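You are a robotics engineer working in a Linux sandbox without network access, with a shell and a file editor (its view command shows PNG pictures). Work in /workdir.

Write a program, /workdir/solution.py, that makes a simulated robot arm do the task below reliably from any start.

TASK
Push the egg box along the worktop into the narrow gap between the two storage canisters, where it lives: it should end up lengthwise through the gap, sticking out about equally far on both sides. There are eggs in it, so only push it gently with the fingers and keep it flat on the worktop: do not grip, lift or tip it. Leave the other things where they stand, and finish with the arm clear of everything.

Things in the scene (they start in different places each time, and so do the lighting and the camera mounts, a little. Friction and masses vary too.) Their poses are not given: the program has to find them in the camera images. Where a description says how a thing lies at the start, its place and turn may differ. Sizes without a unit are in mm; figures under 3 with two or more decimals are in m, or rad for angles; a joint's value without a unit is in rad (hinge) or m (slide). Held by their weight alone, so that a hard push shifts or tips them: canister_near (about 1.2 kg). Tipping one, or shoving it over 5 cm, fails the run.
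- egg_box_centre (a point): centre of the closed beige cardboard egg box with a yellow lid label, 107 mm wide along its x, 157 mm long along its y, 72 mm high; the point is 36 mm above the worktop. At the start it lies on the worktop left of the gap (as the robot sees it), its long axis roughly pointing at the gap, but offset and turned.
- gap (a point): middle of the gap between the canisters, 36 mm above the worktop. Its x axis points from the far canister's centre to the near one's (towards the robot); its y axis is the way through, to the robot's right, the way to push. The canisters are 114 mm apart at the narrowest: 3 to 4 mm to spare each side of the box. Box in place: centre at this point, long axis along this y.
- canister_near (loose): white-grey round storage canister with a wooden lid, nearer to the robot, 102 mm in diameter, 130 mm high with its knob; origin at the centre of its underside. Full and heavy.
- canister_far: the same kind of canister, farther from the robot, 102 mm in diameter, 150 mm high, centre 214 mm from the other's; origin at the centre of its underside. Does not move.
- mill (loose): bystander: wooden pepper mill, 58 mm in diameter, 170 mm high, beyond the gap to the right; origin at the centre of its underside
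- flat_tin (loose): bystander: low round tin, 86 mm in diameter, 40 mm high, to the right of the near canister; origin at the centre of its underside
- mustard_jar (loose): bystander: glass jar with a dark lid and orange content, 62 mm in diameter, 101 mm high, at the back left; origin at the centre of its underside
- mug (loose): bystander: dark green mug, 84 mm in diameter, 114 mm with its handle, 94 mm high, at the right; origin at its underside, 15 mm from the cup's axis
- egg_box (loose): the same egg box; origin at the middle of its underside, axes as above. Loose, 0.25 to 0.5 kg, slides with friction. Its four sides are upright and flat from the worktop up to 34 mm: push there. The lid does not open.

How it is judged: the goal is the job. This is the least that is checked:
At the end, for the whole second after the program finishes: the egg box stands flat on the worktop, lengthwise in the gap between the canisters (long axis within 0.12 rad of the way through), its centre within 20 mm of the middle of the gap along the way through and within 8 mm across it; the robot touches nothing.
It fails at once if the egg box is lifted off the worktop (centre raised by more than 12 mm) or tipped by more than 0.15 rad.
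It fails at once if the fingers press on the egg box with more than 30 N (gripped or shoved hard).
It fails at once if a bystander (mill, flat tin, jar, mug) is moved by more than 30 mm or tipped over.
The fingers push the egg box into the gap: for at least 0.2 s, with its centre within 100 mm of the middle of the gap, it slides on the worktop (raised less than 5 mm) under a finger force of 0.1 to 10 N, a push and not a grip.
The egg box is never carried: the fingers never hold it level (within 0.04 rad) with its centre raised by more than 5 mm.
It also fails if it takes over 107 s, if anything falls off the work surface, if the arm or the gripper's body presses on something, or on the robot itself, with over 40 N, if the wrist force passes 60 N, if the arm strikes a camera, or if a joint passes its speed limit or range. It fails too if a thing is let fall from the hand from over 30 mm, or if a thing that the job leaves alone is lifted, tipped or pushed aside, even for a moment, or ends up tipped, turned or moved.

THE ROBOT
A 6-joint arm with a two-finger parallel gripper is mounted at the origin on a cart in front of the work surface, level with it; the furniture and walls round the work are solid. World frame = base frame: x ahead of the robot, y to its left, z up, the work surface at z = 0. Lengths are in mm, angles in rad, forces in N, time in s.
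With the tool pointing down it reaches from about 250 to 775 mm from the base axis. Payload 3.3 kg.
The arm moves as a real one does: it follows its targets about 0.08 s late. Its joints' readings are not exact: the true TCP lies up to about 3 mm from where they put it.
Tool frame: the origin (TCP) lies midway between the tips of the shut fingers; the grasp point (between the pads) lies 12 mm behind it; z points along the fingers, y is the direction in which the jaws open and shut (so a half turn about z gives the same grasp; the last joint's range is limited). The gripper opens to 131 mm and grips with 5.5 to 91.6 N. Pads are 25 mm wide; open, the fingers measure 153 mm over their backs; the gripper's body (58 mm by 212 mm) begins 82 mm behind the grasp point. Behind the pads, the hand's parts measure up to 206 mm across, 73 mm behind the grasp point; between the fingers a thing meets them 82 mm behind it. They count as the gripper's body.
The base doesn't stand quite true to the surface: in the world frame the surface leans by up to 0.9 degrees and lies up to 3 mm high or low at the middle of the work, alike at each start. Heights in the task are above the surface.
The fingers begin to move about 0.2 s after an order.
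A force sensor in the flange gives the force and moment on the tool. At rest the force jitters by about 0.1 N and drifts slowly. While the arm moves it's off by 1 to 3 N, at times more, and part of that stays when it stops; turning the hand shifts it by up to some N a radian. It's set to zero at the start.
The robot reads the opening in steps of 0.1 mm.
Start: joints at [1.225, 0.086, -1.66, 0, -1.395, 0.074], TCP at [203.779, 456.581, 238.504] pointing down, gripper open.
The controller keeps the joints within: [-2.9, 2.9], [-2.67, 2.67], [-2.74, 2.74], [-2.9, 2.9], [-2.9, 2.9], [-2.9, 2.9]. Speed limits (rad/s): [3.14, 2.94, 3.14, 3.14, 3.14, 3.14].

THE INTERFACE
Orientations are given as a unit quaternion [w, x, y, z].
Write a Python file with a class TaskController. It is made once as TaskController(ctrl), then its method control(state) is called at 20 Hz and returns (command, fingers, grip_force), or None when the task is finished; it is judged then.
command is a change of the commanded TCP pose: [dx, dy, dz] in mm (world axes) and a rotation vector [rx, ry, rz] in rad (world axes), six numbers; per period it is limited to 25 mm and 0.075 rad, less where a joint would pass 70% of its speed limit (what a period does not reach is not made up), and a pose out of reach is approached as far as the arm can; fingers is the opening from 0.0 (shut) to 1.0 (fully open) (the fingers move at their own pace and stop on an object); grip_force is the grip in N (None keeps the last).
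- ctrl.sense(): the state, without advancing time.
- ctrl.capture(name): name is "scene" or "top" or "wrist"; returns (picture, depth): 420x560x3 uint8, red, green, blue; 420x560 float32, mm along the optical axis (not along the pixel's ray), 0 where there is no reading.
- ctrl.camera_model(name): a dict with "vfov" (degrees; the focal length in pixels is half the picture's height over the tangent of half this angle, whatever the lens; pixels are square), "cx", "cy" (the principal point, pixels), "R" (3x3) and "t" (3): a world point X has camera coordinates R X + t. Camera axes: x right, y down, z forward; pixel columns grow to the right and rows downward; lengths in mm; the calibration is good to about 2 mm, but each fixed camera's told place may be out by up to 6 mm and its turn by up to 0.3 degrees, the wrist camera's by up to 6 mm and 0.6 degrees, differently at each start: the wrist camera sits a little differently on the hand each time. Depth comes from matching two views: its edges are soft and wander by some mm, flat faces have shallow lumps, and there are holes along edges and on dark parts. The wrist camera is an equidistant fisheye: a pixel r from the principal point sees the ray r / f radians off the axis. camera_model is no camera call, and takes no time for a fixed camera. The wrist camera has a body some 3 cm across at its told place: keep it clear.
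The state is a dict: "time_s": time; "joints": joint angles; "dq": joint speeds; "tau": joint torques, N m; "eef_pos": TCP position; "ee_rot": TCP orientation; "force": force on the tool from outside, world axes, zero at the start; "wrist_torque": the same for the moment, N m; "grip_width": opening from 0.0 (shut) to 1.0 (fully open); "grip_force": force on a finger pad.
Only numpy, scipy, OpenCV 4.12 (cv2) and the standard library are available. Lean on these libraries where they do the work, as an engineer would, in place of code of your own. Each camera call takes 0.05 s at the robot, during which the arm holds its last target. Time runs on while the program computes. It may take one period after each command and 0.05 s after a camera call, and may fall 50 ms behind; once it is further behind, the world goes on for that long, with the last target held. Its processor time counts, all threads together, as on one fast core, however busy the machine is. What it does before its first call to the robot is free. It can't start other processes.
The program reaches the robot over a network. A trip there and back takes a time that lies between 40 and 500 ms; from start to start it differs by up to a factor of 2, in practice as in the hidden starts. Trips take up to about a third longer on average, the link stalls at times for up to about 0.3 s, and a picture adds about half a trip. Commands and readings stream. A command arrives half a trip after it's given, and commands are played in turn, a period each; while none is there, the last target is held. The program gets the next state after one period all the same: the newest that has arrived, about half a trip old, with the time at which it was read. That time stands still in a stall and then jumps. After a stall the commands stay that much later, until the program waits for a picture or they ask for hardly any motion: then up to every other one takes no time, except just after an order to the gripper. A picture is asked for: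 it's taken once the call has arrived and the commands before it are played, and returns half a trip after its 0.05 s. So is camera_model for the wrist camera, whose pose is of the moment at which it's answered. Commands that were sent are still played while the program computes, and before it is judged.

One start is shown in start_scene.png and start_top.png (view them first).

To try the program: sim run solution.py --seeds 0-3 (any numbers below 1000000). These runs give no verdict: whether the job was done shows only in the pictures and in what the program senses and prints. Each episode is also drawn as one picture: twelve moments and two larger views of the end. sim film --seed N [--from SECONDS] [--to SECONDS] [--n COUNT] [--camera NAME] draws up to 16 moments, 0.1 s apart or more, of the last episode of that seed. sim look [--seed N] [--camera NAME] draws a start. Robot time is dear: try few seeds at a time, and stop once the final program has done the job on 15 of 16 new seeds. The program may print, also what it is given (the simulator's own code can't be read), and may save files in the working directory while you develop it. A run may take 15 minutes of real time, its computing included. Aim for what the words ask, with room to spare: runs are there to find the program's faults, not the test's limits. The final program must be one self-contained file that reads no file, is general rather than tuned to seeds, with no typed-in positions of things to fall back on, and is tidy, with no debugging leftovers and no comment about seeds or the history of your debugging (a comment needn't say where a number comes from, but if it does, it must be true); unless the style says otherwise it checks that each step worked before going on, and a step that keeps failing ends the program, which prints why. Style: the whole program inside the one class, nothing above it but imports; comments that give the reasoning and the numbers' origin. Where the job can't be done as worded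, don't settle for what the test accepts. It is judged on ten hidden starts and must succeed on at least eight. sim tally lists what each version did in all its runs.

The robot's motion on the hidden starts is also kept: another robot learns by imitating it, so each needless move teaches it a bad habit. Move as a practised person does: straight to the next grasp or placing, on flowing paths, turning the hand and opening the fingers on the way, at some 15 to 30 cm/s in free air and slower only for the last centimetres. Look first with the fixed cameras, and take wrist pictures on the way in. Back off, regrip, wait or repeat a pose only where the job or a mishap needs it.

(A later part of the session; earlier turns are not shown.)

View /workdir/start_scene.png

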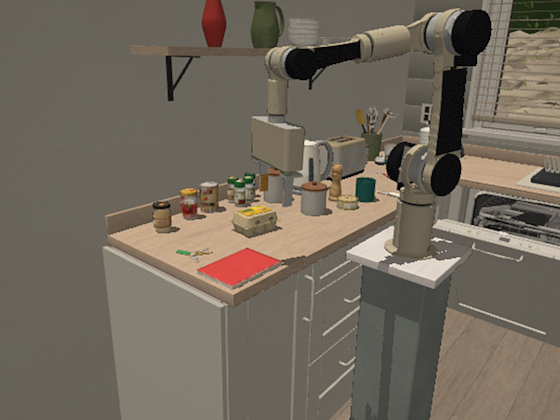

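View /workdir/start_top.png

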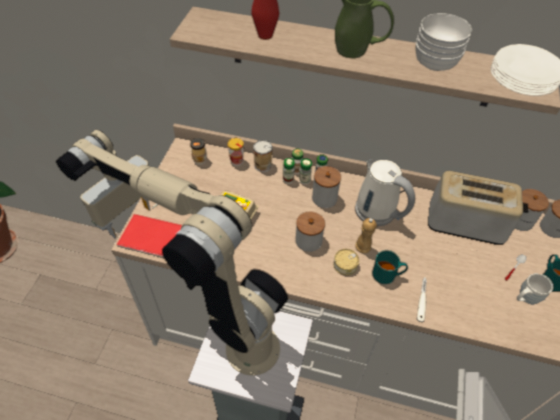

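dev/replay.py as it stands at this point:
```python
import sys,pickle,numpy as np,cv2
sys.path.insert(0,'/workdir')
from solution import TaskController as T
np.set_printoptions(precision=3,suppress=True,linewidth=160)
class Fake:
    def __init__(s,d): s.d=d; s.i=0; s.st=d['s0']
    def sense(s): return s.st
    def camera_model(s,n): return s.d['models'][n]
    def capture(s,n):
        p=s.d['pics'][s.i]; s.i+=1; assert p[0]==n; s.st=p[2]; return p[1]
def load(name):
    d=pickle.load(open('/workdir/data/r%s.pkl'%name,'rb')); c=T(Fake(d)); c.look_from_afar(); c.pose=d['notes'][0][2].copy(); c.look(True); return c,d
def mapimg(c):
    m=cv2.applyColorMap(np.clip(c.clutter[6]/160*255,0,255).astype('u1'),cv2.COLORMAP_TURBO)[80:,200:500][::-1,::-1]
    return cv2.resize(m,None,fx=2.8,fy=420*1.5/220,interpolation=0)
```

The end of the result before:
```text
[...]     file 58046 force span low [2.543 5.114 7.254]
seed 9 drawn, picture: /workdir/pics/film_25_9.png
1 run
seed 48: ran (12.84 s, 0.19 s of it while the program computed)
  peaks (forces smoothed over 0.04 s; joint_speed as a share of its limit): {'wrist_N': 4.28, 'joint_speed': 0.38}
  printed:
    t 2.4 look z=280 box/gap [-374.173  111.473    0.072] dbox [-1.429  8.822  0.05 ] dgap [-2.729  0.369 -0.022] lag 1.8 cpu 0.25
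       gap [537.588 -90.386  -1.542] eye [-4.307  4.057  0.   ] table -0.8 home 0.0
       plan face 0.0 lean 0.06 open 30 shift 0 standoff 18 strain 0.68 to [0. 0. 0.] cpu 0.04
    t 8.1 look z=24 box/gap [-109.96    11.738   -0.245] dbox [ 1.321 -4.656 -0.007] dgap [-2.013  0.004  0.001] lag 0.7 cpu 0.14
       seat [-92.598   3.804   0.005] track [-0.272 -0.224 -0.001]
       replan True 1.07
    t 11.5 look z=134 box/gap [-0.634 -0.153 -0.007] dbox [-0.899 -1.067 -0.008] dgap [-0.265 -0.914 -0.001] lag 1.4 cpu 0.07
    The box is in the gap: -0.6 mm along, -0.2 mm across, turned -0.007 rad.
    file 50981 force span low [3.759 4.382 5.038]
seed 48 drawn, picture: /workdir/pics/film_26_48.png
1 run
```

```bash
cd /workdir; cp dev/dbg.py dev/rec.py; cat >> dev/rec.py <<'E'
    n=0
    def follow(s,path,*a,**k):
        if k.get('guarded') and s.n==0:
            s.n=1; g=super().follow(path,*a,**k); low=0
            while True:
                try: c=next(g)
                except StopIteration as e: s.BLOCKED_FORCE=12; return e.value
                low+=s.pose[2]<30
                if low>18: s.BLOCKED_FORCE=0.01
                yield c
        return (yield from super().follow(path,*a,**k))
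    def replan(s,p):
        s.n+=1
        return super().replan(p) and s.n>2
E
sim run dev/rec.py --seeds 31; sed -n 1,330p solution.py
```

```text
seed 31: ran (16.49 s, 0.19 s of it while the program computed)
  peaks (forces smoothed over 0.04 s; joint_speed as a share of its limit): {'wrist_N': 3.42, 'joint_speed': 0.4}
  printed:
    t 2.5 look z=280 box/gap [-326.482   51.314   -0.059] dbox [ 11.73  -12.663  -0.098] dgap [ 5.806 -8.835 -0.038] lag 1.3 cpu 0.19
       gap [553.959 -86.294  -1.6  ] eye [-1.514 -4.091  0.   ] table -0.3 home 0.0
       plan face 0.0 lean 0.06 open 72 shift 0 standoff 18 strain 0.33 to [0. 0. 0.] cpu 0.06
    The fingers met too much resistance; backing off to look.
    t 6.4 look z=135 box/gap [-277.799   43.039   -0.292] dbox [ 0.958 -5.686 -0.005] dgap [-0.  0.  0.] lag 1.1 cpu 0.12
       plan face 0.0 lean 0.06 open 72 shift 0 standoff 18 strain 0.19 to [0. 0. 0.] cpu 0.06
    t 9.9 look z=25 box/gap [-108.179    1.668   -0.017] dbox [ 0.917  4.113 -0.009] dgap [-2.894  3.318  0.008] lag 0.7 cpu 0.13
       seat [-91.97   -4.35    0.008] track [-0.11   0.551 -0.   ]
    The box has slipped off its course; taking a new stance.
    t 11.0 look z=135 box/gap [-108.575    0.887   -0.021] dbox [-1.106 -3.195 -0.008] dgap [-0.766 -2.735 -0.003] lag 1.4 cpu 0.14
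       plan face 0.0 lean 0.22 open 72 shift 0 standoff 18 strain 0.05 to [0. 0. 0.] cpu 0.04
    t 15.1 look z=135 box/gap [-0.314 -1.401 -0.007] dbox [-1.01  -0.202 -0.009] dgap [-0.693  1.198 -0.002] lag 1.3 cpu 0.08
    The box is in the gap: -0.3 mm along, -1.4 mm across, turned -0.007 rad.
    file 56878 force span low [3.199 5.733 5.177]
seed 31 drawn, picture: /workdir/pics/film_27_31.png
1 run
import itertools
from types import SimpleNamespace

import cv2
import numpy as np
from scipy.optimize import least_squares
from scipy.spatial.transform import Rotation


class TaskController:
    """Pushes the egg box into the gap between the two canisters.

    The two fingers, held apart, push on one face of the box. As long as the
    force needed passes between them and friction keeps them from slipping,
    the box follows the hand as if fixed to it, so it can be steered. It is
    steered in from its rear face; if it lies too far off for that, a push on
    a long side first brings it in front of the gap. Just before it enters, a
    wrist picture showing both box and canisters takes out the last error.

    Units are mm, rad, s and N. A flat pose is (x, y, heading). The gap's
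    heading is the way through, so in the gap's frame the goal is (0, 0, 0).
    A hand pose is (x, y, z, yaw, lean about world x, lean about world y).
    """

    class Failure(Exception):
        """A step that cannot be made to work; its text says why."""

    PERIOD = 0.05

    # The things. From the task text, but for the label (centred on the box),
    # wall, knob, lid heights and jars, which were measured in wrist pictures.
    BOX_HALF = np.array([78.5, 53.5])
    BOX_HEIGHT = 72.0
    LABEL_HALF = np.array([55.0, 32.0])
    LABEL_HEIGHT = 72.6
    CANISTERS = np.array([[0.0, 107.0], [0.0, -107.0]])  # far, near; gap frame
    WALL_RADIUS, LID_RADIUS, KNOB_RADIUS = 50.0, 51.0, 15.0
    LID_HEIGHTS = (133.0, 113.0)
    KNOB_HEIGHTS = (150.0, 130.0)
    TALLEST_JAR = 109.0

    # The hand, from the task text.
    MAX_OPENING = 131.0
    FINGER_HALF_WIDTH = 12.5

    # Fingertips low enough for the upright 34 mm of the box, and high enough
    # for the hand's body, 94 mm further up, to pass over the jars at the back.
    CONTACT_HEIGHT = 26.0
    # Ways to set the hand on a face, best first: (backward lean, opening,
    # shift to the left along the face). Leaning back lets the camera see
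    # further ahead and keeps the body away from the canisters, but lowers its
    # back edge; leaning forward takes the hand away from jars behind it.
    # A wide opening steers best, a narrow one needs less room.
    REAR_STANCES = ((0.22, 72, 0), (0.06, 72, 0), (0.0, 50, 0), (0.0, 30, 0), (0.0, 50, -12), (0.0, 30, -12))
    SIDE_STANCES = ((0.06, 110, 0), (0.0, 80, 0), (0.0, 80, 22), (0.0, 80, -22),
                    (0.0, 40, 0), (0.0, 40, 15), (0.0, 40, -15), (-0.15, 80, 0), (-0.15, 40, 0))
    REAR, NEAR_SIDE, FAR_SIDE = 0.0, np.pi / 2, -np.pi / 2  # push direction, box frame
    FINGER_FRICTION = 0.55          # in test pushes the box still held at 0.6
    # Limits on strain(). The estimate is cautious and the looks on the way
    # catch a slip, so it may be exceeded when nothing else will do.
    STRAIN_LIMIT, STRAIN_AT_A_PINCH = 0.85, 1.4
    STANDOFFS = (18.0, 11.0, 6.0)   # room between fingers and box on the way down
    HOVER_HEIGHTS = (105.0, 135.0, 175.0)
    # Box centre at the last look: its nose is 33 mm short of the narrowest
    # point, has 16 mm to spare each side, and the canisters are in view.
    LAST_LOOK = -112.0

    FREE_SPEED, PUSH_SPEED, GAP_SPEED, TOUCH_SPEED = 260.0, 110.0, 65.0, 40.0
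    FREE_TURN, PUSH_TURN = 1.35, 0.6  # rad/s; the interface allows 1.5
    # Sliding takes up to about 4 N, and the sensor errs by as much again.
    BLOCKED_FORCE = 12.0
    MAX_PUSHES = 5

    # Room kept round other things: when choosing a push, and when correcting
    # one under way (less, so that a small correction does not rule it out).
    MARGIN, MARGIN_UNDER_WAY = 6.0, 3.0
    MAP_CELL = 3.0
    MAP_REACH = 900.0               # the height map covers x 0..900, y -900..900

    def __init__(self, ctrl):
        self.ctrl = ctrl
        self.state = ctrl.sense()
        self.pose = self.sensed_pose()   # the pose commanded so far
        self.opening = self.MAX_OPENING
        self.box = self.gap = None       # flat poses in the world
        self.home = 0.0                  # where along the gap the box is to stop
        self.table = None                # z of the worktop
        self.clutter = None              # margin -> height map of the other things

        # The wrist camera's place on the hand is asked for only once, since
        # each call costs a trip over the network.
        self.wrist = ctrl.camera_model("wrist")
        self.wrist_rays = self.rays(self.wrist, fisheye=True)
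        to_tool = self.sensed_rotation().T
        self.eye_rotation = to_tool @ self.wrist["R"].T
        self.eye_position = to_tool @ (-self.wrist["R"].T @ self.wrist["t"] - self.state["eef_pos"])
        self.steps = self.run()

    def control(self, state):
        self.state = state
        return next(self.steps, None)

    # ------------------------------------------------------------ the job

    def run(self):
        try:
            self.look_from_afar()
            yield from self.follow(self.rounded([self.pose, self.overview_pose()]))
            self.look(first=True)
            for _ in range(self.MAX_PUSHES):
                if self.in_place():
                    break
                yield from self.carry_out(*self.plan())
                self.look()
            x, y, turn = self.relative(self.gap, self.box)
            where = f"{x:+.1f} mm along, {y:+.1f} mm across, turned {turn:+.3f} rad"
            if not self.in_place():
                raise self.Failure(f"the box is not in place after {self.MAX_PUSHES} pushes: {where}")
            print(f"The box is in the gap: {where}.")
        except self.Failure as failure:
            print(f"Stopped: {failure}.")

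    def in_place(self):
        """Tighter than the task's tolerances, to leave room for measuring errors."""
        x, y, turn = self.relative(self.gap, self.box)
        return min(self.home - 3.0, -10.0) < x < 10.0 and abs(y) < 5.5 and abs(turn) < 0.06

    def overview_pose(self):
        """A pose on the way in from which box, gap and jars are all in view.

        At yaw 0 the wide side of the picture runs along the worktop. The hand
        leans so as to look outwards and towards the gap, and stays short of
        box and canisters so that the fingers do not hide them.
        """
        x = min(self.box[0] - 50.0, self.gap[0] - 95.0)
        y = min(self.box[1], self.gap[1] + 380.0)
        return np.array([x, y, 280.0, 0.0, -0.12, -0.22])

    def carry_out(self, push, following):
        """Comes down behind the box, pushes it and rises to the next look."""
        lead_in = self.way_down(push)
        self.opening = push.opening
        if push.face == self.REAR:
            yield from self.steer_in(push, lead_in)
        else:
            yield from self.slide(push, push.path, lead_in)
        yield from self.follow(self.way_up(push, following))

    def steer_in(self, push, lead_in):
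        """The rear push, planned afresh at each look on the way."""
        while True:
            start = push.path[0, 0]
            to_go = self.LAST_LOOK - start
            if to_go < 10.0:
                yield from self.slide(push, push.path, lead_in)
                return
            # A long, tight curve is checked half way, while there is still
            # room to make up for a slip.
            stop = start + to_go / 2 if to_go > 110.0 and push.strain > 0.7 else self.LAST_LOOK
            if not (yield from self.slide(push, push.path[push.path[:, 0] <= stop], lead_in)):
                return
            try:
                self.look()
            except self.Failure as failure:
                print(f"Rising for a better view: {failure}.")
                return
            lead_in = None
            if not self.replan(push):
                print("The box has slipped off its course; taking a new stance.")
                return

    def slide(self, push, path, lead_in):
        """Moves the box along a path in the gap frame; False if it is blocked."""
        hand = self.hand_poses(push, path)
        travel = self.distances(hand[:, :2])
        speed = np.interp(path[:, 0], (self.LAST_LOOK - 30, self.LAST_LOOK), (self.PUSH_SPEED, self.GAP_SPEED))
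        if lead_in is None:
            # Still touching: what the hand is out by fades over the first 15 mm.
            hand += np.clip(1 - travel / 15.0, 0, 1)[:, None] * (self.pose - hand[0])
            lead_in = hand[:0]
        else:
            speed = np.minimum(speed, self.TOUCH_SPEED + 3.0 * np.maximum(travel - 4.0, 0))
        to_touch = np.linalg.norm(lead_in[:, :3] - hand[0, :3], axis=1)
        lead_speed = np.minimum(self.TOUCH_SPEED + 4.0 * np.maximum(to_touch - 5.0, 0), self.FREE_SPEED)
        turn = np.r_[np.full(len(lead_in), self.FREE_TURN), np.full(len(hand), self.PUSH_TURN)]
        arrived = yield from self.follow(np.vstack([lead_in, hand]), np.r_[lead_speed, speed], turn, guarded=True)
        self.box = self.compose(self.gap, path[np.argmin(np.linalg.norm(hand[:, :2] - self.pose[:2], axis=1))])
        if not arrived:
            print("The fingers met too much resistance; backing off to look.")
        return arrived

    # --------------------------------------------------------------- planning

    def plan(self):
        """The next push, and the rear push expected to follow it, if any."""
        box = self.relative(self.gap, self.box)
        if box[0] > self.home - 3.0:
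            raise self.Failure("the box is askew or too far in, which no further push can mend")
        direct = self.plan_rear(box, self.STRAIN_LIMIT)
        if direct:
            return direct, None
        for side in itertools.islice(self.side_pushes(box), 12):
            rear = self.plan_rear(side.path[-1], 0.75 * self.STRAIN_LIMIT)
            if rear:
                return side, rear
        direct = self.plan_rear(box, self.STRAIN_AT_A_PINCH)
        if direct:
            return direct, None
        raise self.Failure("there is no room to push the box into the gap from where it lies")

    def plan_rear(self, box, limit):
        """The easiest rear push from this pose for which the hand has room, or None."""
        for stance in self.REAR_STANCES:
            push = self.take_stance(self.REAR, stance, box)
            if push and self.find_curve(push, box, limit):
                return push
        return None

    def take_stance(self, face, stance, box):
        """A push, as yet without a path, if the hand can come down there; else None."""
        lean, opening, shift = stance
        push = SimpleNamespace(face=face, lean=lean, opening=opening, shift=shift, slack=0.0, margin=self.MARGIN)
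        touch = self.hand_poses(push, box[None])[0]
        for push.standoff in self.STANDOFFS:
            if self.hand_is_clear(push, np.linspace(self.backed_off(push, box), touch, 5)).all():
                return push
        return None

    def replan(self, push):
        """Updates a rear push under way from the box's measured seat on the fingers."""
        hand = self.sensed_pose()[[0, 1, 3]]
        seat = self.relative(self.box, hand)
        if abs(seat[2]) < 0.015:
            # The box is flush with both fingers, so an angle this small is the
            # camera's own error (up to 0.6 degrees): turn the picture back by it.
            true_view = hand + (0, 0, seat[2])
            self.box, self.gap = (self.compose(true_view, self.relative(hand, seen)) for seen in (self.box, self.gap))
        push.margin = self.MARGIN_UNDER_WAY
        push.shift = seat[1]
        push.slack = -seat[0] - self.BOX_HALF[0] - self.FINGER_HALF_WIDTH * np.cos(push.lean)
        seated = abs(push.shift) + push.opening / 2 < self.BOX_HALF[1] and abs(seat[2]) < 0.25
        return seated and self.find_curve(push, self.relative(self.gap, self.box), self.STRAIN_AT_A_PINCH)

    def find_curve(self, push, box, limit):
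        """Sets push.path and push.strain to the easiest curve into the gap; False if there is none.

        A pushed box moves like a rear-steered cart: a point some way ahead of
        its centre (the axle) keeps to its heading. The curves tried differ in
        that axle, in how far the heading swings out on the way, and in where
        they join the gap's centre line.
        """
        ends = [end for end in (-130.0, -115.0, -100.0, -85.0, -65.0, -35.0) if end > box[0] + 20] or [self.home]
        grid = np.meshgrid(ends, (0.0, 30.0, 55.0, 80.0, 110.0), np.linspace(-1, 1, 15), indexing="ij")
        end, axle, trim = (values.reshape(-1, 1) for values in grid)

        def curves(rows, t):
            length = end[rows] - box[0]
            # With small angles this swing alone would bring the axle on line.
            swing = -1.5 * ((box[1] + axle[rows] * box[2]) / length + box[2] / 2)
            swing = np.clip(np.arctan(swing) + trim[rows] * (0.03 + 0.7 * np.abs(swing)), -0.9, 0.9)
            heading = box[2] * (1 - t) + swing * 4 * t * (1 - t)
            steps = np.tan((heading[:, 1:] + heading[:, :-1]) / 2) * np.diff(t) * length
            y = np.pad(np.cumsum(steps, axis=1), ((0, 0), (1, 0))) - axle[rows] * (heading - box[2]) + box[1]
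            y -= t * y[:, -1:]       # the rest is made up by an even sideways drift
            return np.stack([box[0] + t * length, y, heading], axis=-1)

        paths = curves(slice(None), np.linspace(0, 1, 13))
        strain = self.strain(push, paths)
        # Where it is narrow the box must be nearly as clear as it would be on
        # the centre line; it need be no clearer than it is to begin with.
        spare = self.canister_clearance(paths)
        needed = np.minimum(self.canister_clearance(paths * (1, 0, 0)) - 1.0, np.minimum(12.0, spare[:, :1]))
        strain += 0.3 * np.maximum(needed - spare, 0).max(axis=1)
        # Among curves that are easy enough, those that line up early are safer.
        cost = np.maximum(strain, 0.45 + 0.25 * strain) + 0.004 * end[:, 0]
        usable = (strain <= limit) & (spare[:, 1:] >= np.minimum(1.0, spare[:, :1] - 0.3)).all(axis=1)
        rows = np.flatnonzero(usable)[np.argsort(cost[usable])][:60]
        home = (self.home, 0.0, 0.0)
        whole = np.concatenate([paths[rows], np.linspace(paths[rows, -1], home, 6, axis=1)], axis=1)
        rows = rows[self.has_room(push, whole)]
        if len(rows) == 0:
            return False
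        best = rows[0]
        curve = curves([best], np.linspace(0, 1, max(int(end[best, 0] - box[0]), 2)))[0]
        straight = np.linspace(curve[-1], home, int(self.home - end[best, 0]) + 1)[1:]
        push.path, push.strain = np.vstack([curve, straight]), strain[best]
        return True

    def side_pushes(self, box):
        """Workable pushes on a long side, those that end best lined up first."""
        goals = np.array(list(itertools.product(
            box[0] + np.arange(-40, 41, 10), (0, -15, 15, -30, 30, -50, 50), (0, -0.1, 0.1, -0.2, 0.2))))
        paths = np.linspace(box, goals, 9, axis=1)
        paths = paths[self.canister_clearance(paths)[:, 1:].min(axis=1) > 12.0]
        options = []
        for face, (rank, stance) in itertools.product((self.NEAR_SIDE, self.FAR_SIDE), enumerate(self.SIDE_STANCES)):
            push = self.take_stance(face, stance, box)
            if not push:
                continue
            ahead = paths[(paths[:, -1, 1] - box[1]) * np.sign(face) > 12.0]
            for path, strain in zip(ahead, self.strain(push, ahead)):
                if strain <= self.STRAIN_LIMIT:
                    x, y, turn = path[-1]
                    # The less run-up is left, the more being out of line matters.
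                    misfit = (abs(y + 60 * turn) + 60 * abs(turn) + 5) / max(self.LAST_LOOK - x, 10.0)
                    options.append((strain + 4 * misfit + 0.15 * rank, push, path, strain))
        for _, push, path, strain in sorted(options, key=lambda option: option[0]):
            if self.has_room(push, path[None])[0]:
                yield SimpleNamespace(path=np.linspace(path[0], path[-1], 80), strain=strain, **vars(push))

    def strain(self, push, paths):
        """How near each path comes to making the box slip on the fingers (1: it does).

        Table friction opposes the sliding at each point that bears the box,
        which gives the force needed and the spot on the face through which it
        must act. That spot has to lie between the fingers, and the force
        within their friction cone. Four points at 0.58 of the box's half sizes
        stand for an evenly spread weight, which is about how it behaved in
        test pushes; a narrower and a wider spread are tried to be safe.
        """
        step = np.diff(paths, axis=-2)
        direction = (paths[..., 1:, 2] + paths[..., :-1, 2]) / 2 + push.face
        ahead, left = np.moveaxis(self.turned(step[..., :2], -direction), -1, 0)[..., None]
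        turn = step[..., 2:]
        depth, width = self.BOX_HALF if push.face == self.REAR else self.BOX_HALF[::-1]
        worst = 0.0
        for spread in (0.5, 0.75):
            x, y = spread * depth * np.array([1, 1, -1, -1]), spread * width * np.array([1, -1, 1, -1])
            vx, vy = ahead - turn * y, left + turn * x
            speed = np.hypot(vx, vy) + 1e-9
```

```bash
cd /workdir; cat > dev/v18.py <<'E'
from replay import *
c,d=load('52981')
for st in [(0.22,72,0),(0,50,0)]:
  for th in (0,.04,-.1):
    out=[]
    for y in (2,4,6,8,10,12):
        b=np.array([-110,y,th]); p=c.take_stance(0,st,b); p.margin=3.
        out.append('%d:%s'%(y,'%.2f/%.1f'%(p.strain,c.canister_clearance(p.path).min()) if c.find_curve(p,b,1.4) else '-'))
    print(st,th,*out)
E
(cd dev; python v18.py); python - <<'E'
s=open('solution.py').read()
def rep(a,b):
    global s
    assert s.count(a)==1,(s.count(a),a); s=s.replace(a,b)
rep("""        strain += 0.3 * np.maximum(needed - spare, 0).max(axis=1)
        # Among curves that are easy enough, those that line up early are safer.
        cost = np.maximum(strain, 0.45 + 0.25 * strain) + 0.004 * end[:, 0]
        usable = (strain <= limit) & (spare[:, 1:] >= np.minimum(1.0, spare[:, :1] - 0.3)).all(axis=1)
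""","""        crowding = 0.3 * np.maximum(needed - spare, 0).max(axis=1)
        # Among curves that are easy enough, those that line up early are safer.
        cost = np.maximum(strain, 0.45 + 0.25 * strain) + crowding + 0.004 * end[:, 0]
        # At a pinch it is enough that the box does not touch.
        usable = strain + (crowding if limit < self.STRAIN_AT_A_PINCH else 0.0) <= limit
        usable &= (spare[:, 1:] >= np.minimum(1.0, spare[:, :1] - 0.3)).all(axis=1)
""")
open('solution.py','w').write(s)
E
cd dev; python v18.py; OMP_NUM_THREADS=1 python mc.py 1 | tail -8; sed -n '335,700p' ../solution.py
```

```text
(0.22, 72, 0) 0 2:0.36/3.5 4:0.71/2.9 6:1.01/1.8 8:1.10/1.6 10:1.08/2.4 12:1.08/1.3
(0.22, 72, 0) 0.04 2:0.81/3.2 4:1.28/3.5 6:1.36/2.1 8:1.31/1.3 10:- 12:-
(0.22, 72, 0) -0.1 2:0.61/3.5 4:0.22/3.5 6:0.35/3.5 8:0.46/2.7 10:0.62/2.0 12:0.68/1.8
(0, 50, 0) 0 2:0.39/3.5 4:0.77/2.1 6:1.13/3.0 8:1.30/1.6 10:1.33/2.4 12:1.38/1.3
(0, 50, 0) 0.04 2:0.88/2.7 4:1.22/1.8 6:- 8:- 10:- 12:-
(0, 50, 0) -0.1 2:0.72/3.5 4:0.22/3.5 6:0.35/3.5 8:0.46/2.7 10:0.76/1.5 12:0.75/1.8
(0.22, 72, 0) 0 2:0.38/3.5 4:0.71/3.5 6:0.82/3.5 8:0.62/1.6 10:0.72/2.4 12:0.86/1.3
(0.22, 72, 0) 0.04 2:0.47/3.5 4:1.00/3.5 6:0.72/2.1 8:0.95/1.3 10:- 12:-
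(0.22, 72, 0) -0.1 2:0.51/3.5 4:0.22/3.5 6:0.35/3.5 8:0.31/2.2 10:0.90/3.5 12:0.56/1.9
(0, 50, 0) 0 2:0.29/3.5 4:0.58/3.5 6:0.71/1.8 8:0.82/1.6 10:0.96/2.4 12:1.15/1.3
(0, 50, 0) 0.04 2:0.63/3.5 4:0.65/3.1 6:0.96/2.1 8:1.27/1.3 10:- 12:-
(0, 50, 0) -0.1 2:0.52/3.5 4:0.22/3.5 6:0.35/3.5 8:0.31/2.2 10:0.90/3.5 12:0.56/1.9
0.023224607791538343 0.09279997188181444
face 0.0 strained [-174.73    95.705   -0.356] [524.889  80.899  -1.581] [622.39  254.633  -1.937] [729.451 446.496] 1.1617653680278646
face 0.0 strained [-352.692  141.993    0.267] [ 516.045 -143.103   -1.521] [640.434 216.176  -1.254] [751.891 406.46 ] 1.0036954810684513
there is no room to push the box into the gap from where it lies [-329.469   71.502    0.446] [ 573.409 -140.459   -1.571] [644.971 188.997  -1.125] [696.05  464.205]
face 0.0 strained [-295.917  110.251   -0.048] [545.672 -35.954  -1.521] [640.971 265.111  -1.568] [680.993 475.31 ] 1.030897085300866
there is no room to push the box into the gap from where it lies [-171.053   86.715   -0.274] [525.296  90.845  -1.661] [627.027 253.416  -1.935] [730.466 441.241]
face 0.0 strained [-353.084  116.885    0.438] [533.706 -82.609  -1.539] [639.142 274.061  -1.1  ] [676.804 468.57 ] 1.1254110003724893
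Counter({'face 0.0': 308, 'face 1.6': 44, 'face -1.6': 42, 'face 0.0 strained': 4, 'there is no room to push the box into the gap from where it lies': 2}) [0.046 0.157 0.245]
            worst = np.maximum(worst, np.maximum(np.abs(fy / fx) / self.FINGER_FRICTION,
                                                 np.abs(spot - push.shift) / (push.opening / 2 + 7.0)))
        return worst.max(axis=-1)

    def canister_clearance(self, boxes):
        """Distance from the box, posed in the gap frame, to the nearer canister wall."""
        centres = self.turned(self.CANISTERS - boxes[..., None, :2], -boxes[..., None, 2])
        outside = np.maximum(np.abs(centres) - self.BOX_HALF, 0)
        return np.linalg.norm(outside, axis=-1).min(axis=-1) - self.WALL_RADIUS

    def has_room(self, push, paths):
        """For each path, whether box and hand miss the other things after its start."""
        if len(paths) == 0:
            return np.zeros(0, bool)
        poses = paths[:, 1:].reshape(-1, 3)
        outline = np.array(list(itertools.product((-1, -0.33, 0.33, 1), (-1, 1)))) * self.BOX_HALF
        boxes = self.compose(self.gap, poses)[:, None]
        cells = self.map_cells(boxes[..., :2] + self.turned(outline, boxes[..., 2]))
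        # The last stretch is left to find_home(), which measures it more finely.
        box_clear = ~self.clutter[push.margin][cells].any(axis=1) | (poses[:, 0] > -30.0)
        hand_clear = self.hand_is_clear(push, self.hand_poses(push, poses))
        return (box_clear & hand_clear).reshape(len(paths), -1).all(axis=1)

    def hand_is_clear(self, push, poses, with_box=False):
        """For each pose, whether it is in reach and the hand's underside clears everything."""
        inner = push.opening / 2
        # Half-width, span either side and distance behind the TCP of the
        # fingertips, the finger carriers and the body.
        parts = ((self.FINGER_HALF_WIDTH, inner, inner + 11, 0.0), (24.0, inner, inner + 38, 85.0),
                 (29.0, 0.0, 106.0, 94.0))
        points = np.array([(x, side * y, -z) for half, near, far, z in parts for x in (-half, 0, half)
                           for y in np.linspace(near, far, int((far - near) / 15) + 2) for side in (-1, 1)])
        world = poses[:, None, :3] + points @ self.rotation(poses).as_matrix().transpose(0, 2, 1)
        floor = self.clutter[push.margin][self.map_cells(world[..., :2])]
        for centre, lid, knob in zip(self.canister_centres(self.gap), self.LID_HEIGHTS, self.KNOB_HEIGHTS):
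            distance = np.hypot(world[..., 0] - centre[0], world[..., 1] - centre[1]) - push.margin
            floor = np.maximum(floor, np.where(distance < self.KNOB_RADIUS, knob, lid * (distance < self.LID_RADIUS)))
        if with_box:
            floor = np.where(self.on_box(world[..., :2], 3.0), np.maximum(floor, self.BOX_HEIGHT), floor)
        return self.in_reach(poses) & np.all(world[..., 2] - self.table > floor + push.margin, axis=1)

    def in_reach(self, poses):
        """Whether the arm can take these poses; its sizes were fitted to its joint readings."""
        wrist = poses[:, :3] - 348.0 * self.rotation(poses).apply((0, 0, 1))
        radius = np.hypot(wrist[:, 0], wrist[:, 1])
        # The last joint (range 2.9) makes up the yaw that the first does not
        # give. The arm's plane passes 37 mm beside the base, and leaning adds a little.
        last_joint = (np.arctan2(wrist[:, 1], wrist[:, 0]) + 37.0 / radius - poses[:, 3]
                      + 0.25 * np.linalg.norm(poses[:, 4:], axis=1))
        return (radius < 810.0) & (last_joint < 2.82)   # full stretch is about 850

    # ------------------------------------------------------------ hand paths

    def hand_poses(self, push, path):
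        """Hand poses that keep the fingertips' leading edges on the box's face."""
        boxes = self.compose(self.gap, path)
        direction = boxes[:, 2] + push.face
        depth = self.BOX_HALF[0 if push.face == self.REAR else 1]
        behind = depth + self.FINGER_HALF_WIDTH * np.cos(push.lean) + push.slack
        place = boxes[:, :2] + self.turned(np.array([-behind, push.shift]), direction)
        z = np.full(len(boxes), self.table + self.CONTACT_HEIGHT - self.FINGER_HALF_WIDTH * np.sin(push.lean))
        # The far side is pushed with the fingers' other edges, which spares
        # the wrist a half turn.
        yaw = boxes[:, 2] + abs(push.face)
        return np.column_stack([place, z, yaw, push.lean * np.sin(direction), -push.lean * np.cos(direction)])

    def backed_off(self, push, box):
        """The pushing pose for a box pose in the gap frame, drawn back by the standoff."""
        pose = self.hand_poses(push, box[None])[0]
        pose[:2] -= self.turned(np.array([push.standoff, 0.0]), self.gap[2] + box[2] + push.face)
        return pose

    def at_height(self, pose, height):
        return np.r_[pose[:2], self.table + height, pose[3:]]

    def way_down(self, push):
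        """From the present pose over the box, down behind it and up to its face."""
        behind = self.backed_off(push, push.path[0])
        touch = self.hand_poses(push, push.path[:1])[0]
        for height in self.HOVER_HEIGHTS:
            above = self.at_height(behind, height)
            corners = [self.pose, above, behind, touch]
            if self.pose[2] > above[2] + 100 and above[0] > 620:
                # The shelf overhangs the worktop from x = 640, 590 mm up, and
                # the wrist is 400 mm above the fingertips: come down early.
                corners.insert(1, self.pose + (above - self.pose) * (0.55, 0.55, 0.75, 0.55, 0.55, 0.55))
            elif np.linalg.norm(above[:3] - self.pose[:3]) < 25 and abs(above[3] - self.pose[3]) < 0.15:
                # Already above the spot: the small correction is made on the way.
                corners[1] = self.at_height(behind, height - 25)
            path = self.rounded(corners)
            # The lower part was checked when the stance was chosen.
            if self.hand_is_clear(push, path[path[:, 2] > self.table + self.BOX_HEIGHT][::6], with_box=True).all():
                return path[:-1]
        raise self.Failure("there is no clear way down to the box")

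    def way_up(self, push, following):
        """Off the box's face and up; on to above the next push if one is planned."""
        clear = self.pose.copy()
        clear[:2] -= self.turned(np.array([push.standoff, 0.0]), self.box[2] + push.face)
        for height in self.HOVER_HEIGHTS:
            corners = [self.pose, clear, self.at_height(clear, height)]
            if following:
                corners.append(self.at_height(self.backed_off(following, following.path[0]), height))
            elif push.face == self.REAR:
                corners[-1] = self.at_height(clear, height + 30)
            path = self.rounded(corners)
            if not following or self.hand_is_clear(push, path[path[:, 2] > self.table + self.BOX_HEIGHT][::6],
                                                   with_box=True).all():
                break
        if following:
            self.opening = following.opening
        return path

    def rounded(self, corners, radius=45.0):
        """Closely spaced poses along a polyline whose corners are rounded off."""
        corners = np.array(corners)
        lengths = np.diff(self.distances(corners))
        t = np.linspace(0, 1, 15)[:, None]
        pieces = [corners[:1]]
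        for i in range(1, len(corners) - 1):
            # A corner may use all of the first or last leg, else half a leg.
            before = min(radius / lengths[i - 1], 1.0 if i == 1 else 0.5)
            after = min(radius / lengths[i], 1.0 if i == len(corners) - 2 else 0.5)
            pieces.append(corners[i] + (1 - t) ** 2 * before * (corners[i - 1] - corners[i])
                          + t ** 2 * after * (corners[i + 1] - corners[i]))
        path = np.vstack(pieces + [corners[-1:]])
        along = self.distances(path)
        return self.sample(path, along, np.linspace(0, along[-1], int(along[-1]) + 2))

    def follow(self, path, speed=FREE_SPEED, turn=FREE_TURN, guarded=False):
        """Yields the commands for a path, from rest to rest; False if a force stopped it."""
        along = self.distances(path)
        step = np.diff(path, axis=0)
        speed, turn = (np.broadcast_to(limit, len(path))[1:] for limit in (speed, turn))
        times = np.r_[0, np.cumsum(np.maximum(np.linalg.norm(step[:, :3], axis=1) / speed,
                                              np.linalg.norm(step[:, 3:], axis=1) / turn))]
        # Averaging the progress over 0.35 s eases every change of speed.
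        window = np.hanning(9)[1:-1]
        ticks = np.arange(1 - len(window), np.ceil(times[-1] / self.PERIOD) + len(window)) * self.PERIOD
        progress = np.convolve(np.interp(ticks, times, along), window / window.sum(), "valid")
        rest = self.state["force"]
        for pose in self.sample(path, along, progress[1:]):
            if self.state["eef_pos"][2] > self.BOX_HEIGHT + 20:
                rest = self.state["force"]   # the sensor's zero shifts as the hand turns
            if guarded and np.linalg.norm(self.state["force"] - rest) > self.BLOCKED_FORCE:
                return False
            rotation = (self.rotation(pose) * self.rotation(self.pose).inv()).as_rotvec()
            command = np.r_[pose[:3] - self.pose[:3], rotation]
            self.pose = pose
            yield command, self.opening / self.MAX_OPENING, None
        return True

    # ----------------------------------------------------------------- seeing

    def look_from_afar(self):
        """Finds label and lids in the fixed cameras, well enough to aim the wrist camera."""
        labels, lids = [], []
        for name in ("top", "scene"):
            picture, depth = self.ctrl.capture(name)
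            model = self.ctrl.camera_model(name)
            points = (self.rays(model, fisheye=False) * depth[..., None] - model["t"]) @ model["R"]
            near = (depth > 0) & (points[..., 0] > 250) & (np.hypot(points[..., 0], points[..., 1]) < 800)
            points[..., 2] -= np.median(points[near & (np.abs(points[..., 2]) < 30), 2])
            area = (depth / self.focal_length(model)) ** 2
            hsv = cv2.cvtColor(picture, cv2.COLOR_RGB2HSV)
            wood = cv2.inRange(hsv, (4, 90, 30), (16, 255, 255)) > 0
            labels += self.blobs(self.yellow(hsv) & near, points, area, 45, 88)
            lids += self.blobs(wood & near & (points[..., 2] > 70), points, area, 90, 150)
        if not labels:
            raise self.Failure("the fixed cameras do not show the egg box")
        pairs = [(min(far[0], near[0]), far[1], near[1]) for far, near in itertools.permutations(lids, 2)
                 if far[1][0] - near[1][0] > 140 and abs(np.linalg.norm(far[1] - near[1]) - 214) < 40]
        if not pairs:
            raise self.Failure("the fixed cameras do not show the two canisters")
        _, far, near = max(pairs, key=lambda pair: pair[0])
        self.gap = np.r_[(far + near) / 2, np.arctan2(*(far - near)[::-1]) - np.pi / 2]
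        self.box = np.r_[max(labels, key=lambda label: label[0])[1], self.gap[2]]

    @staticmethod
    def blobs(mask, points, area, low, high):
        """(area, place) of each patch of the mask whose height lies within the limits."""
        count, index, stats, _ = cv2.connectedComponentsWithStats(mask.astype(np.uint8))
        index, points, area = index[mask], points[mask], area[mask]
        found = [(area[index == i].sum(), np.median(points[index == i], axis=0))
                 for i in range(1, count) if stats[i, cv2.CC_STAT_AREA] >= 15]
        return [(size, place[:2]) for size, place in found if low < place[2] < high]

    @staticmethod
    def yellow(hsv):
        """The label's colour; hue and saturation change little in shadow."""
        return cv2.inRange(hsv, (19, 155, 25), (36, 255, 255)) > 0

    def look(self, first=False):
        """Takes a wrist picture and updates the poses of box and gap from it."""
        picture, depth = self.ctrl.capture("wrist")
        if not self.has_arrived():
            # Either the reading is old, which one more trip over the network
            # cures, or the controller has cut a command short.
            self.ctrl.camera_model("wrist")
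            if not self.has_arrived():
                self.pose = self.sensed_pose()
        if first:
            self.calibrate_eye(depth)
        to_world = self.sensed_rotation()
        eye = self.state["eef_pos"] + to_world @ self.eye_position
        rays = self.wrist_rays @ (to_world @ self.eye_rotation).T.astype(np.float32)
        points = rays * depth[..., None] + eye.astype(np.float32)
        # Depth is smeared across edges, so pixels near a jump are dropped.
        kernel = np.ones((3, 3), np.uint8)
        sound = (cv2.erode(depth, kernel) > 0) & (cv2.morphologyEx(depth, cv2.MORPH_GRADIENT, kernel) < 0.03 * depth)
        plane = self.fit_worktop(points[::5, ::5][sound[::5, ::5]])
        # From here on a point is its foot on the worktop and its height above it.
        points[..., 2] -= points[..., :2] @ plane[:2] + plane[2]
        points[..., :2] += points[..., 2:] * plane[:2]

        self.find_box(picture, points, sound, eye, rays, plane, first)
        solid = sound & (points[..., 2] > 8) & (points[..., 2] < 200)
        self.find_gap(self.without_box(points[solid], 4.0), eye, first)
        if first:
            # The camera's height and the nominal z = 0 are both a few mm out.
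            self.table = (plane[:2] @ self.box[:2] + plane[2]) / 2
            self.find_home(points[solid])
            # A jar cut off by the top of the picture is taller than it shows.
            points[:3, :, 2] = np.maximum(points[:3, :, 2], self.TALLEST_JAR)
            self.map_clutter(self.without_box(points[solid], 10.0))

    def without_box(self, points, margin):
        return points[~(self.on_box(points[:, :2], margin) & (points[:, 2] < self.BOX_HEIGHT + 10))]

    def has_arrived(self):
        """Reads the newest state; whether it shows the hand at its commanded pose."""
        self.state = self.ctrl.sense()
        return self.distances(np.array([self.pose, self.sensed_pose()]))[-1] < 4.0

    def calibrate_eye(self, depth):
        """Corrects the camera's told place (up to 6 mm out) by where it sees the fingers."""
        close = (depth > 0) & (depth < 200)
        x, y, z = ((self.wrist_rays[close] * depth[close, None]) @ self.eye_rotation.T + self.eye_position).T
        inner = self.state["grip_width"] * self.MAX_OPENING / 2
        finger = (z > -45) & (z < -12) & (np.abs(x) < 25) & (np.abs(np.abs(y) - inner) < 15)
        if finger.sum() < 100:
            return
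        edge = np.percentile(x[finger], 80)
        pads = [finger & (x < edge - 4) & (x > edge - 15) & (y * side > 0) for side in (-1, 1)]
        self.eye_position[0] -= np.clip(edge - self.FINGER_HALF_WIDTH, -8, 8)
        if min(pad.sum() for pad in pads) > 15:
            self.eye_position[1] -= np.clip(np.mean([np.median(y[pad]) for pad in pads]), -8, 8)

    def fit_worktop(self, points):
        """(a, b, c) of the worktop's plane z = a x + b y + c."""
        terms = np.column_stack([points[:, :2], np.ones(len(points))])
        plane = np.zeros(3)
        for limit in (15.0, 6.0, 3.0, 2.0):
            level = np.abs(terms @ plane - points[:, 2]) < limit
            if level.sum() < 100:
                raise self.Failure("the wrist camera does not show the worktop")
            plane = np.linalg.lstsq(terms[level], points[level, 2], rcond=None)[0]
        return plane

    def find_box(self, picture, points, sound, eye, rays, plane, first):
        """Fits the label's rectangle to its outline in the colour picture."""
        off_lid = (sound & (np.abs(points[..., 2] - self.LABEL_HEIGHT) > 15)).astype(np.uint8)
        mask = self.yellow(cv2.cvtColor(picture, cv2.COLOR_RGB2HSV)) & (off_lid == 0)
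        contours, _ = cv2.findContours(mask.astype(np.uint8), cv2.RETR_EXTERNAL, cv2.CHAIN_APPROX_NONE)
        normal = np.r_[-plane[:2], 1.0]
        outlines = []
        for contour in contours:
            if cv2.contourArea(contour) < 400:
                continue
            u, v = contour[:, 0].T
            # The outline is cast onto the lid's plane, which is sharper than depth.
            reach = (plane[2] + self.LABEL_HEIGHT - normal @ eye) / (rays[v, u] @ normal)
            outline = eye[:2] + rays[v, u, :2] * reach[:, None] + self.LABEL_HEIGHT * plane[:2]
            if np.linalg.norm(outline.mean(axis=0) - self.box[:2]) < 90:
                framed = (u > 0) & (v > 0) & (u < mask.shape[1] - 1) & (v < mask.shape[0] - 1)
                outlines.append((cv2.contourArea(outline.astype(np.float32)), outline, framed))
        if not outlines:
            raise self.Failure("the wrist camera does not show the egg box")
        _, outline, framed = max(outlines, key=lambda item: item[0])
        outline = outline[framed]

        box = self.box
        if first:
            centre, size, angle = cv2.minAreaRect(outline.astype(np.float32))
            heading = np.radians(angle + (90 if size[0] < size[1] else 0))
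            box = np.r_[centre, self.gap[2] + (heading - self.gap[2] + np.pi / 2) % np.pi - np.pi / 2]

        def misses(pose):
            return (np.abs(self.turned(outline - pose[:2], -pose[2])) - self.LABEL_HALF).max(axis=1)

        for scale in (5.0, 1.0):
            box = least_squares(misses, box, loss="cauchy", f_scale=scale, x_scale=(1, 1, 0.02), max_nfev=20).x
        if np.mean(np.abs(misses(box)) < 2.5) < 0.5:
            raise self.Failure("the yellow patch in the wrist picture does not match the box's label")
        self.box = box

    def find_gap(self, solid, eye, first):
        """Fits both canister walls; what the picture hardly shows keeps its old value."""
        walls = solid[(solid[:, 2] > 12) & (solid[:, 2] < 95), :2]
        # The old value counts as good to 2 mm and 0.005 rad; the fixed cameras' not at all.
        trust = np.zeros(3) if first else 1 / np.array([2.0, 2.0, 0.005])
        gap = self.gap
        for band in (25.0, 10.0, 4.0) if first else (9.0, 4.0):
            seen = []
            for centre, offset in zip(self.canister_centres(gap), self.CANISTERS):
                ring = walls[np.abs(np.linalg.norm(walls - centre, axis=1) - self.WALL_RADIUS) < band]
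                # Only the part that faces the camera is free of edge smear.
                towards = (eye[:2] - centre) / np.linalg.norm(eye[:2] - centre)
                ring = ring[(ring - centre) @ towards > 0.5 * self.WALL_RADIUS]
                if len(ring) >= 40:
                    # Depth errs in lumps, so some 60 pixels count as one reading.
                    stride = 1 + len(ring) // 400
                    seen.append((ring[::stride], offset, np.sqrt(stride / 60)))
            if first and len(seen) < 2:
                raise self.Failure("the wrist camera does not show both canisters")

            def misses(pose):
                parts = [(pose - self.gap) * trust]
                for points, offset, weight in seen:
                    miss = np.linalg.norm(points - pose[:2] - self.turned(offset, pose[2]), axis=1) - self.WALL_RADIUS
                    parts.append(weight * miss / np.sqrt(1 + np.abs(miss) / (band / 4)))
                return np.concatenate(parts)

            gap = least_squares(misses, gap, x_scale=(1, 1, 0.01), max_nfev=15).x
        self.gap = gap

    def find_home(self, solid):
        """The middle of the gap, or a little short of it if that keeps 5 mm from what stands beyond."""
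        x, y = self.turned(solid[:, :2] - self.gap[:2], -self.gap[2]).T
        ahead = np.sort(x[(x > self.LID_RADIUS + 5) & (np.abs(y) < self.BOX_HALF[1] + 2) & (solid[:, 2] < 60)])
        if len(ahead) > 40:
            self.home = min(ahead[10] - self.BOX_HALF[0] - 5.0, 0.0)   # the first few may be strays
        if self.home < -15.0:
            raise self.Failure("something beyond the gap stands in the box's place")

    def canister_centres(self, gap):
        return gap[:2] + self.turned(self.CANISTERS, gap[2])

    def map_clutter(self, solid):
        """Height maps of the things other than box and canisters, grown by each margin."""
        to_canister = np.linalg.norm(solid[:, None, :2] - self.canister_centres(self.gap), axis=2).min(axis=1)
        solid = solid[to_canister > self.WALL_RADIUS + 8]
        cells = int(self.MAP_REACH / self.MAP_CELL)
        heights = np.zeros((cells, 2 * cells), np.float32)
        np.maximum.at(heights, self.map_cells(solid[:, :2]), solid[:, 2])
        self.clutter = {}
        for margin in (self.MARGIN, self.MARGIN_UNDER_WAY):
            size = 2 * round(margin / self.MAP_CELL) + 1
            self.clutter[margin] = cv2.dilate(heights, cv2.getStructuringElement(cv2.MORPH_ELLIPSE, (size, size)))

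    def map_cells(self, points):
        last = int(self.MAP_REACH / self.MAP_CELL) - 1
        cells = ((points + (0, self.MAP_REACH)) / self.MAP_CELL).astype(int)
        return np.clip(cells[..., 0], 0, last), np.clip(cells[..., 1], 0, 2 * last + 1)

    def on_box(self, points, margin):
        return np.all(np.abs(self.turned(points - self.box[:2], -self.box[2])) < self.BOX_HALF + margin, axis=-1)

    @staticmethod
    def focal_length(model):
        return 210.0 / np.tan(np.radians(model["vfov"]) / 2)   # half of the 420 rows

    def rays(self, model, fisheye):
        """Each pixel's ray in the camera's frame, scaled to unit depth."""
        u, v = np.meshgrid(np.arange(560) - model["cx"], np.arange(420) - model["cy"])
        flat = np.dstack([u, v]) / self.focal_length(model)
```

```bash
cd /workdir; python - <<'E'
s=open('solution.py').read()
def rep(a,b):
    global s
    assert s.count(a)==1,(s.count(a),a); s=s.replace(a,b)
rep("""    # The things. From the task text, but for the label (centred on the box),
    # wall, knob, lid heights and jars, which were measured in wrist pictures.
""","""    # The things. Sizes are from the task text, except these, which come from
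    # wrist pictures: the label (centred on the box), the canisters' wall radius,
    # lid heights and knob radius (rounded up), and the jars' height.
""")
rep("""    FREE_SPEED, PUSH_SPEED,""","""    # Brisk in the air; gentle enough with the box that it never coasts or jolts.
    FREE_SPEED, PUSH_SPEED,""")
rep("""    # Sliding takes up to about 4 N, and the sensor errs by as much again.
""","""    # Sliding 0.5 kg takes a few N and the moving sensor errs by some 3 N more;
    # this is well above both and well below the 30 N that the box may take.
""")
rep("""            # The lower part was checked when the stance was chosen.
            if self.hand_is_clear(push, path[path[:, 2] > self.table + self.BOX_HEIGHT][::6], with_box=True).all():
""","""            if self.clear_aloft(push, path):
""")
rep("""            if not following or self.hand_is_clear(push, path[path[:, 2] > self.table + self.BOX_HEIGHT][::6],
                                                   with_box=True).all():
""","""            if not following or self.clear_aloft(push, path):
""")
rep("""    def rounded(self, corners""","""    def clear_aloft(self, push, path):
        \"\"\"Checks a path above box height; below, the stance has already been checked.\"\"\"
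        aloft = path[path[:, 2] > self.table + self.BOX_HEIGHT]
        return self.hand_is_clear(push, aloft[::6], with_box=True).all()

    def rounded(self, corners""")
rep("""        to_touch = np.linalg""","""        # The hand slows in step with the distance left, over the last 6 cm.
        to_touch = np.linalg""")
rep("""        finger = (z > -45)""","""        # On the fingers' lower half, the leading edges should lie half a finger
        # width ahead of the TCP and the two pads equally far to either side.
        finger = (z > -45)""")
rep("""        pairs = [(min(far""","""        # The canisters are the two largest wooden lids about 214 mm apart, one behind the other.
        pairs = [(min(far""")
rep("""        x = min(self.box[0] - 50.0, self.gap[0] - 95.0)
        y = min(self.box[1], self.gap[1] + 380.0)
""","""        x = min(self.box[0] - 50.0, self.gap[0] - 95.0)
        y = min(self.box[1], self.gap[1] + 380.0)   # further off, the lids leave the picture
""".replace("further off, the lids leave the picture","near enough to see the canisters well"))
rep("""                corners[-1] = self.at_height(clear, height + 30)
""","""                corners[-1] = self.at_height(clear, height + 30)   # to see both canisters whole
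""")
open('solution.py','w').write(s)
E
awk 'length>120' solution.py; sim run solution.py --seeds 100-103
```

```text
seed 100: ran (12.4 s, 0.42 s of it while the program computed)
  peaks (forces smoothed over 0.04 s; joint_speed as a share of its limit): {'wrist_N': 2.87, 'joint_speed': 0.39}
  printed:
    The box is in the gap: +0.0 mm along, -2.5 mm across, turned -0.008 rad.
seed 101: ran (11.92 s, 0.19 s of it while the program computed)
  peaks (forces smoothed over 0.04 s; joint_speed as a share of its limit): {'wrist_N': 2.63, 'joint_speed': 0.43}
  printed:
    The box is in the gap: -0.7 mm along, -0.8 mm across, turned +0.004 rad.
seed 102: ran (11.47 s, 0.18 s of it while the program computed)
  peaks (forces smoothed over 0.04 s; joint_speed as a share of its limit): {'wrist_N': 2.55, 'joint_speed': 0.42}
  printed:
    The box is in the gap: +0.1 mm along, -1.0 mm across, turned -0.003 rad.
seed 103: ran (13.07 s, 0.33 s of it while the program computed)
  peaks (forces smoothed over 0.04 s; joint_speed as a share of its limit): {'wrist_N': 2.78, 'joint_speed': 0.44}
  printed:
    The box is in the gap: -0.3 mm along, -1.4 mm across, turned -0.004 rad.
seed 100 drawn, picture: /workdir/pics/film_31_100.png
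seed 101 drawn, picture: /workdir/pics/film_31_101.png
seed 102 drawn, picture: /workdir/pics/film_31_102.png
seed 103 drawn, picture: /workdir/pics/film_31_103.png
4 run
```

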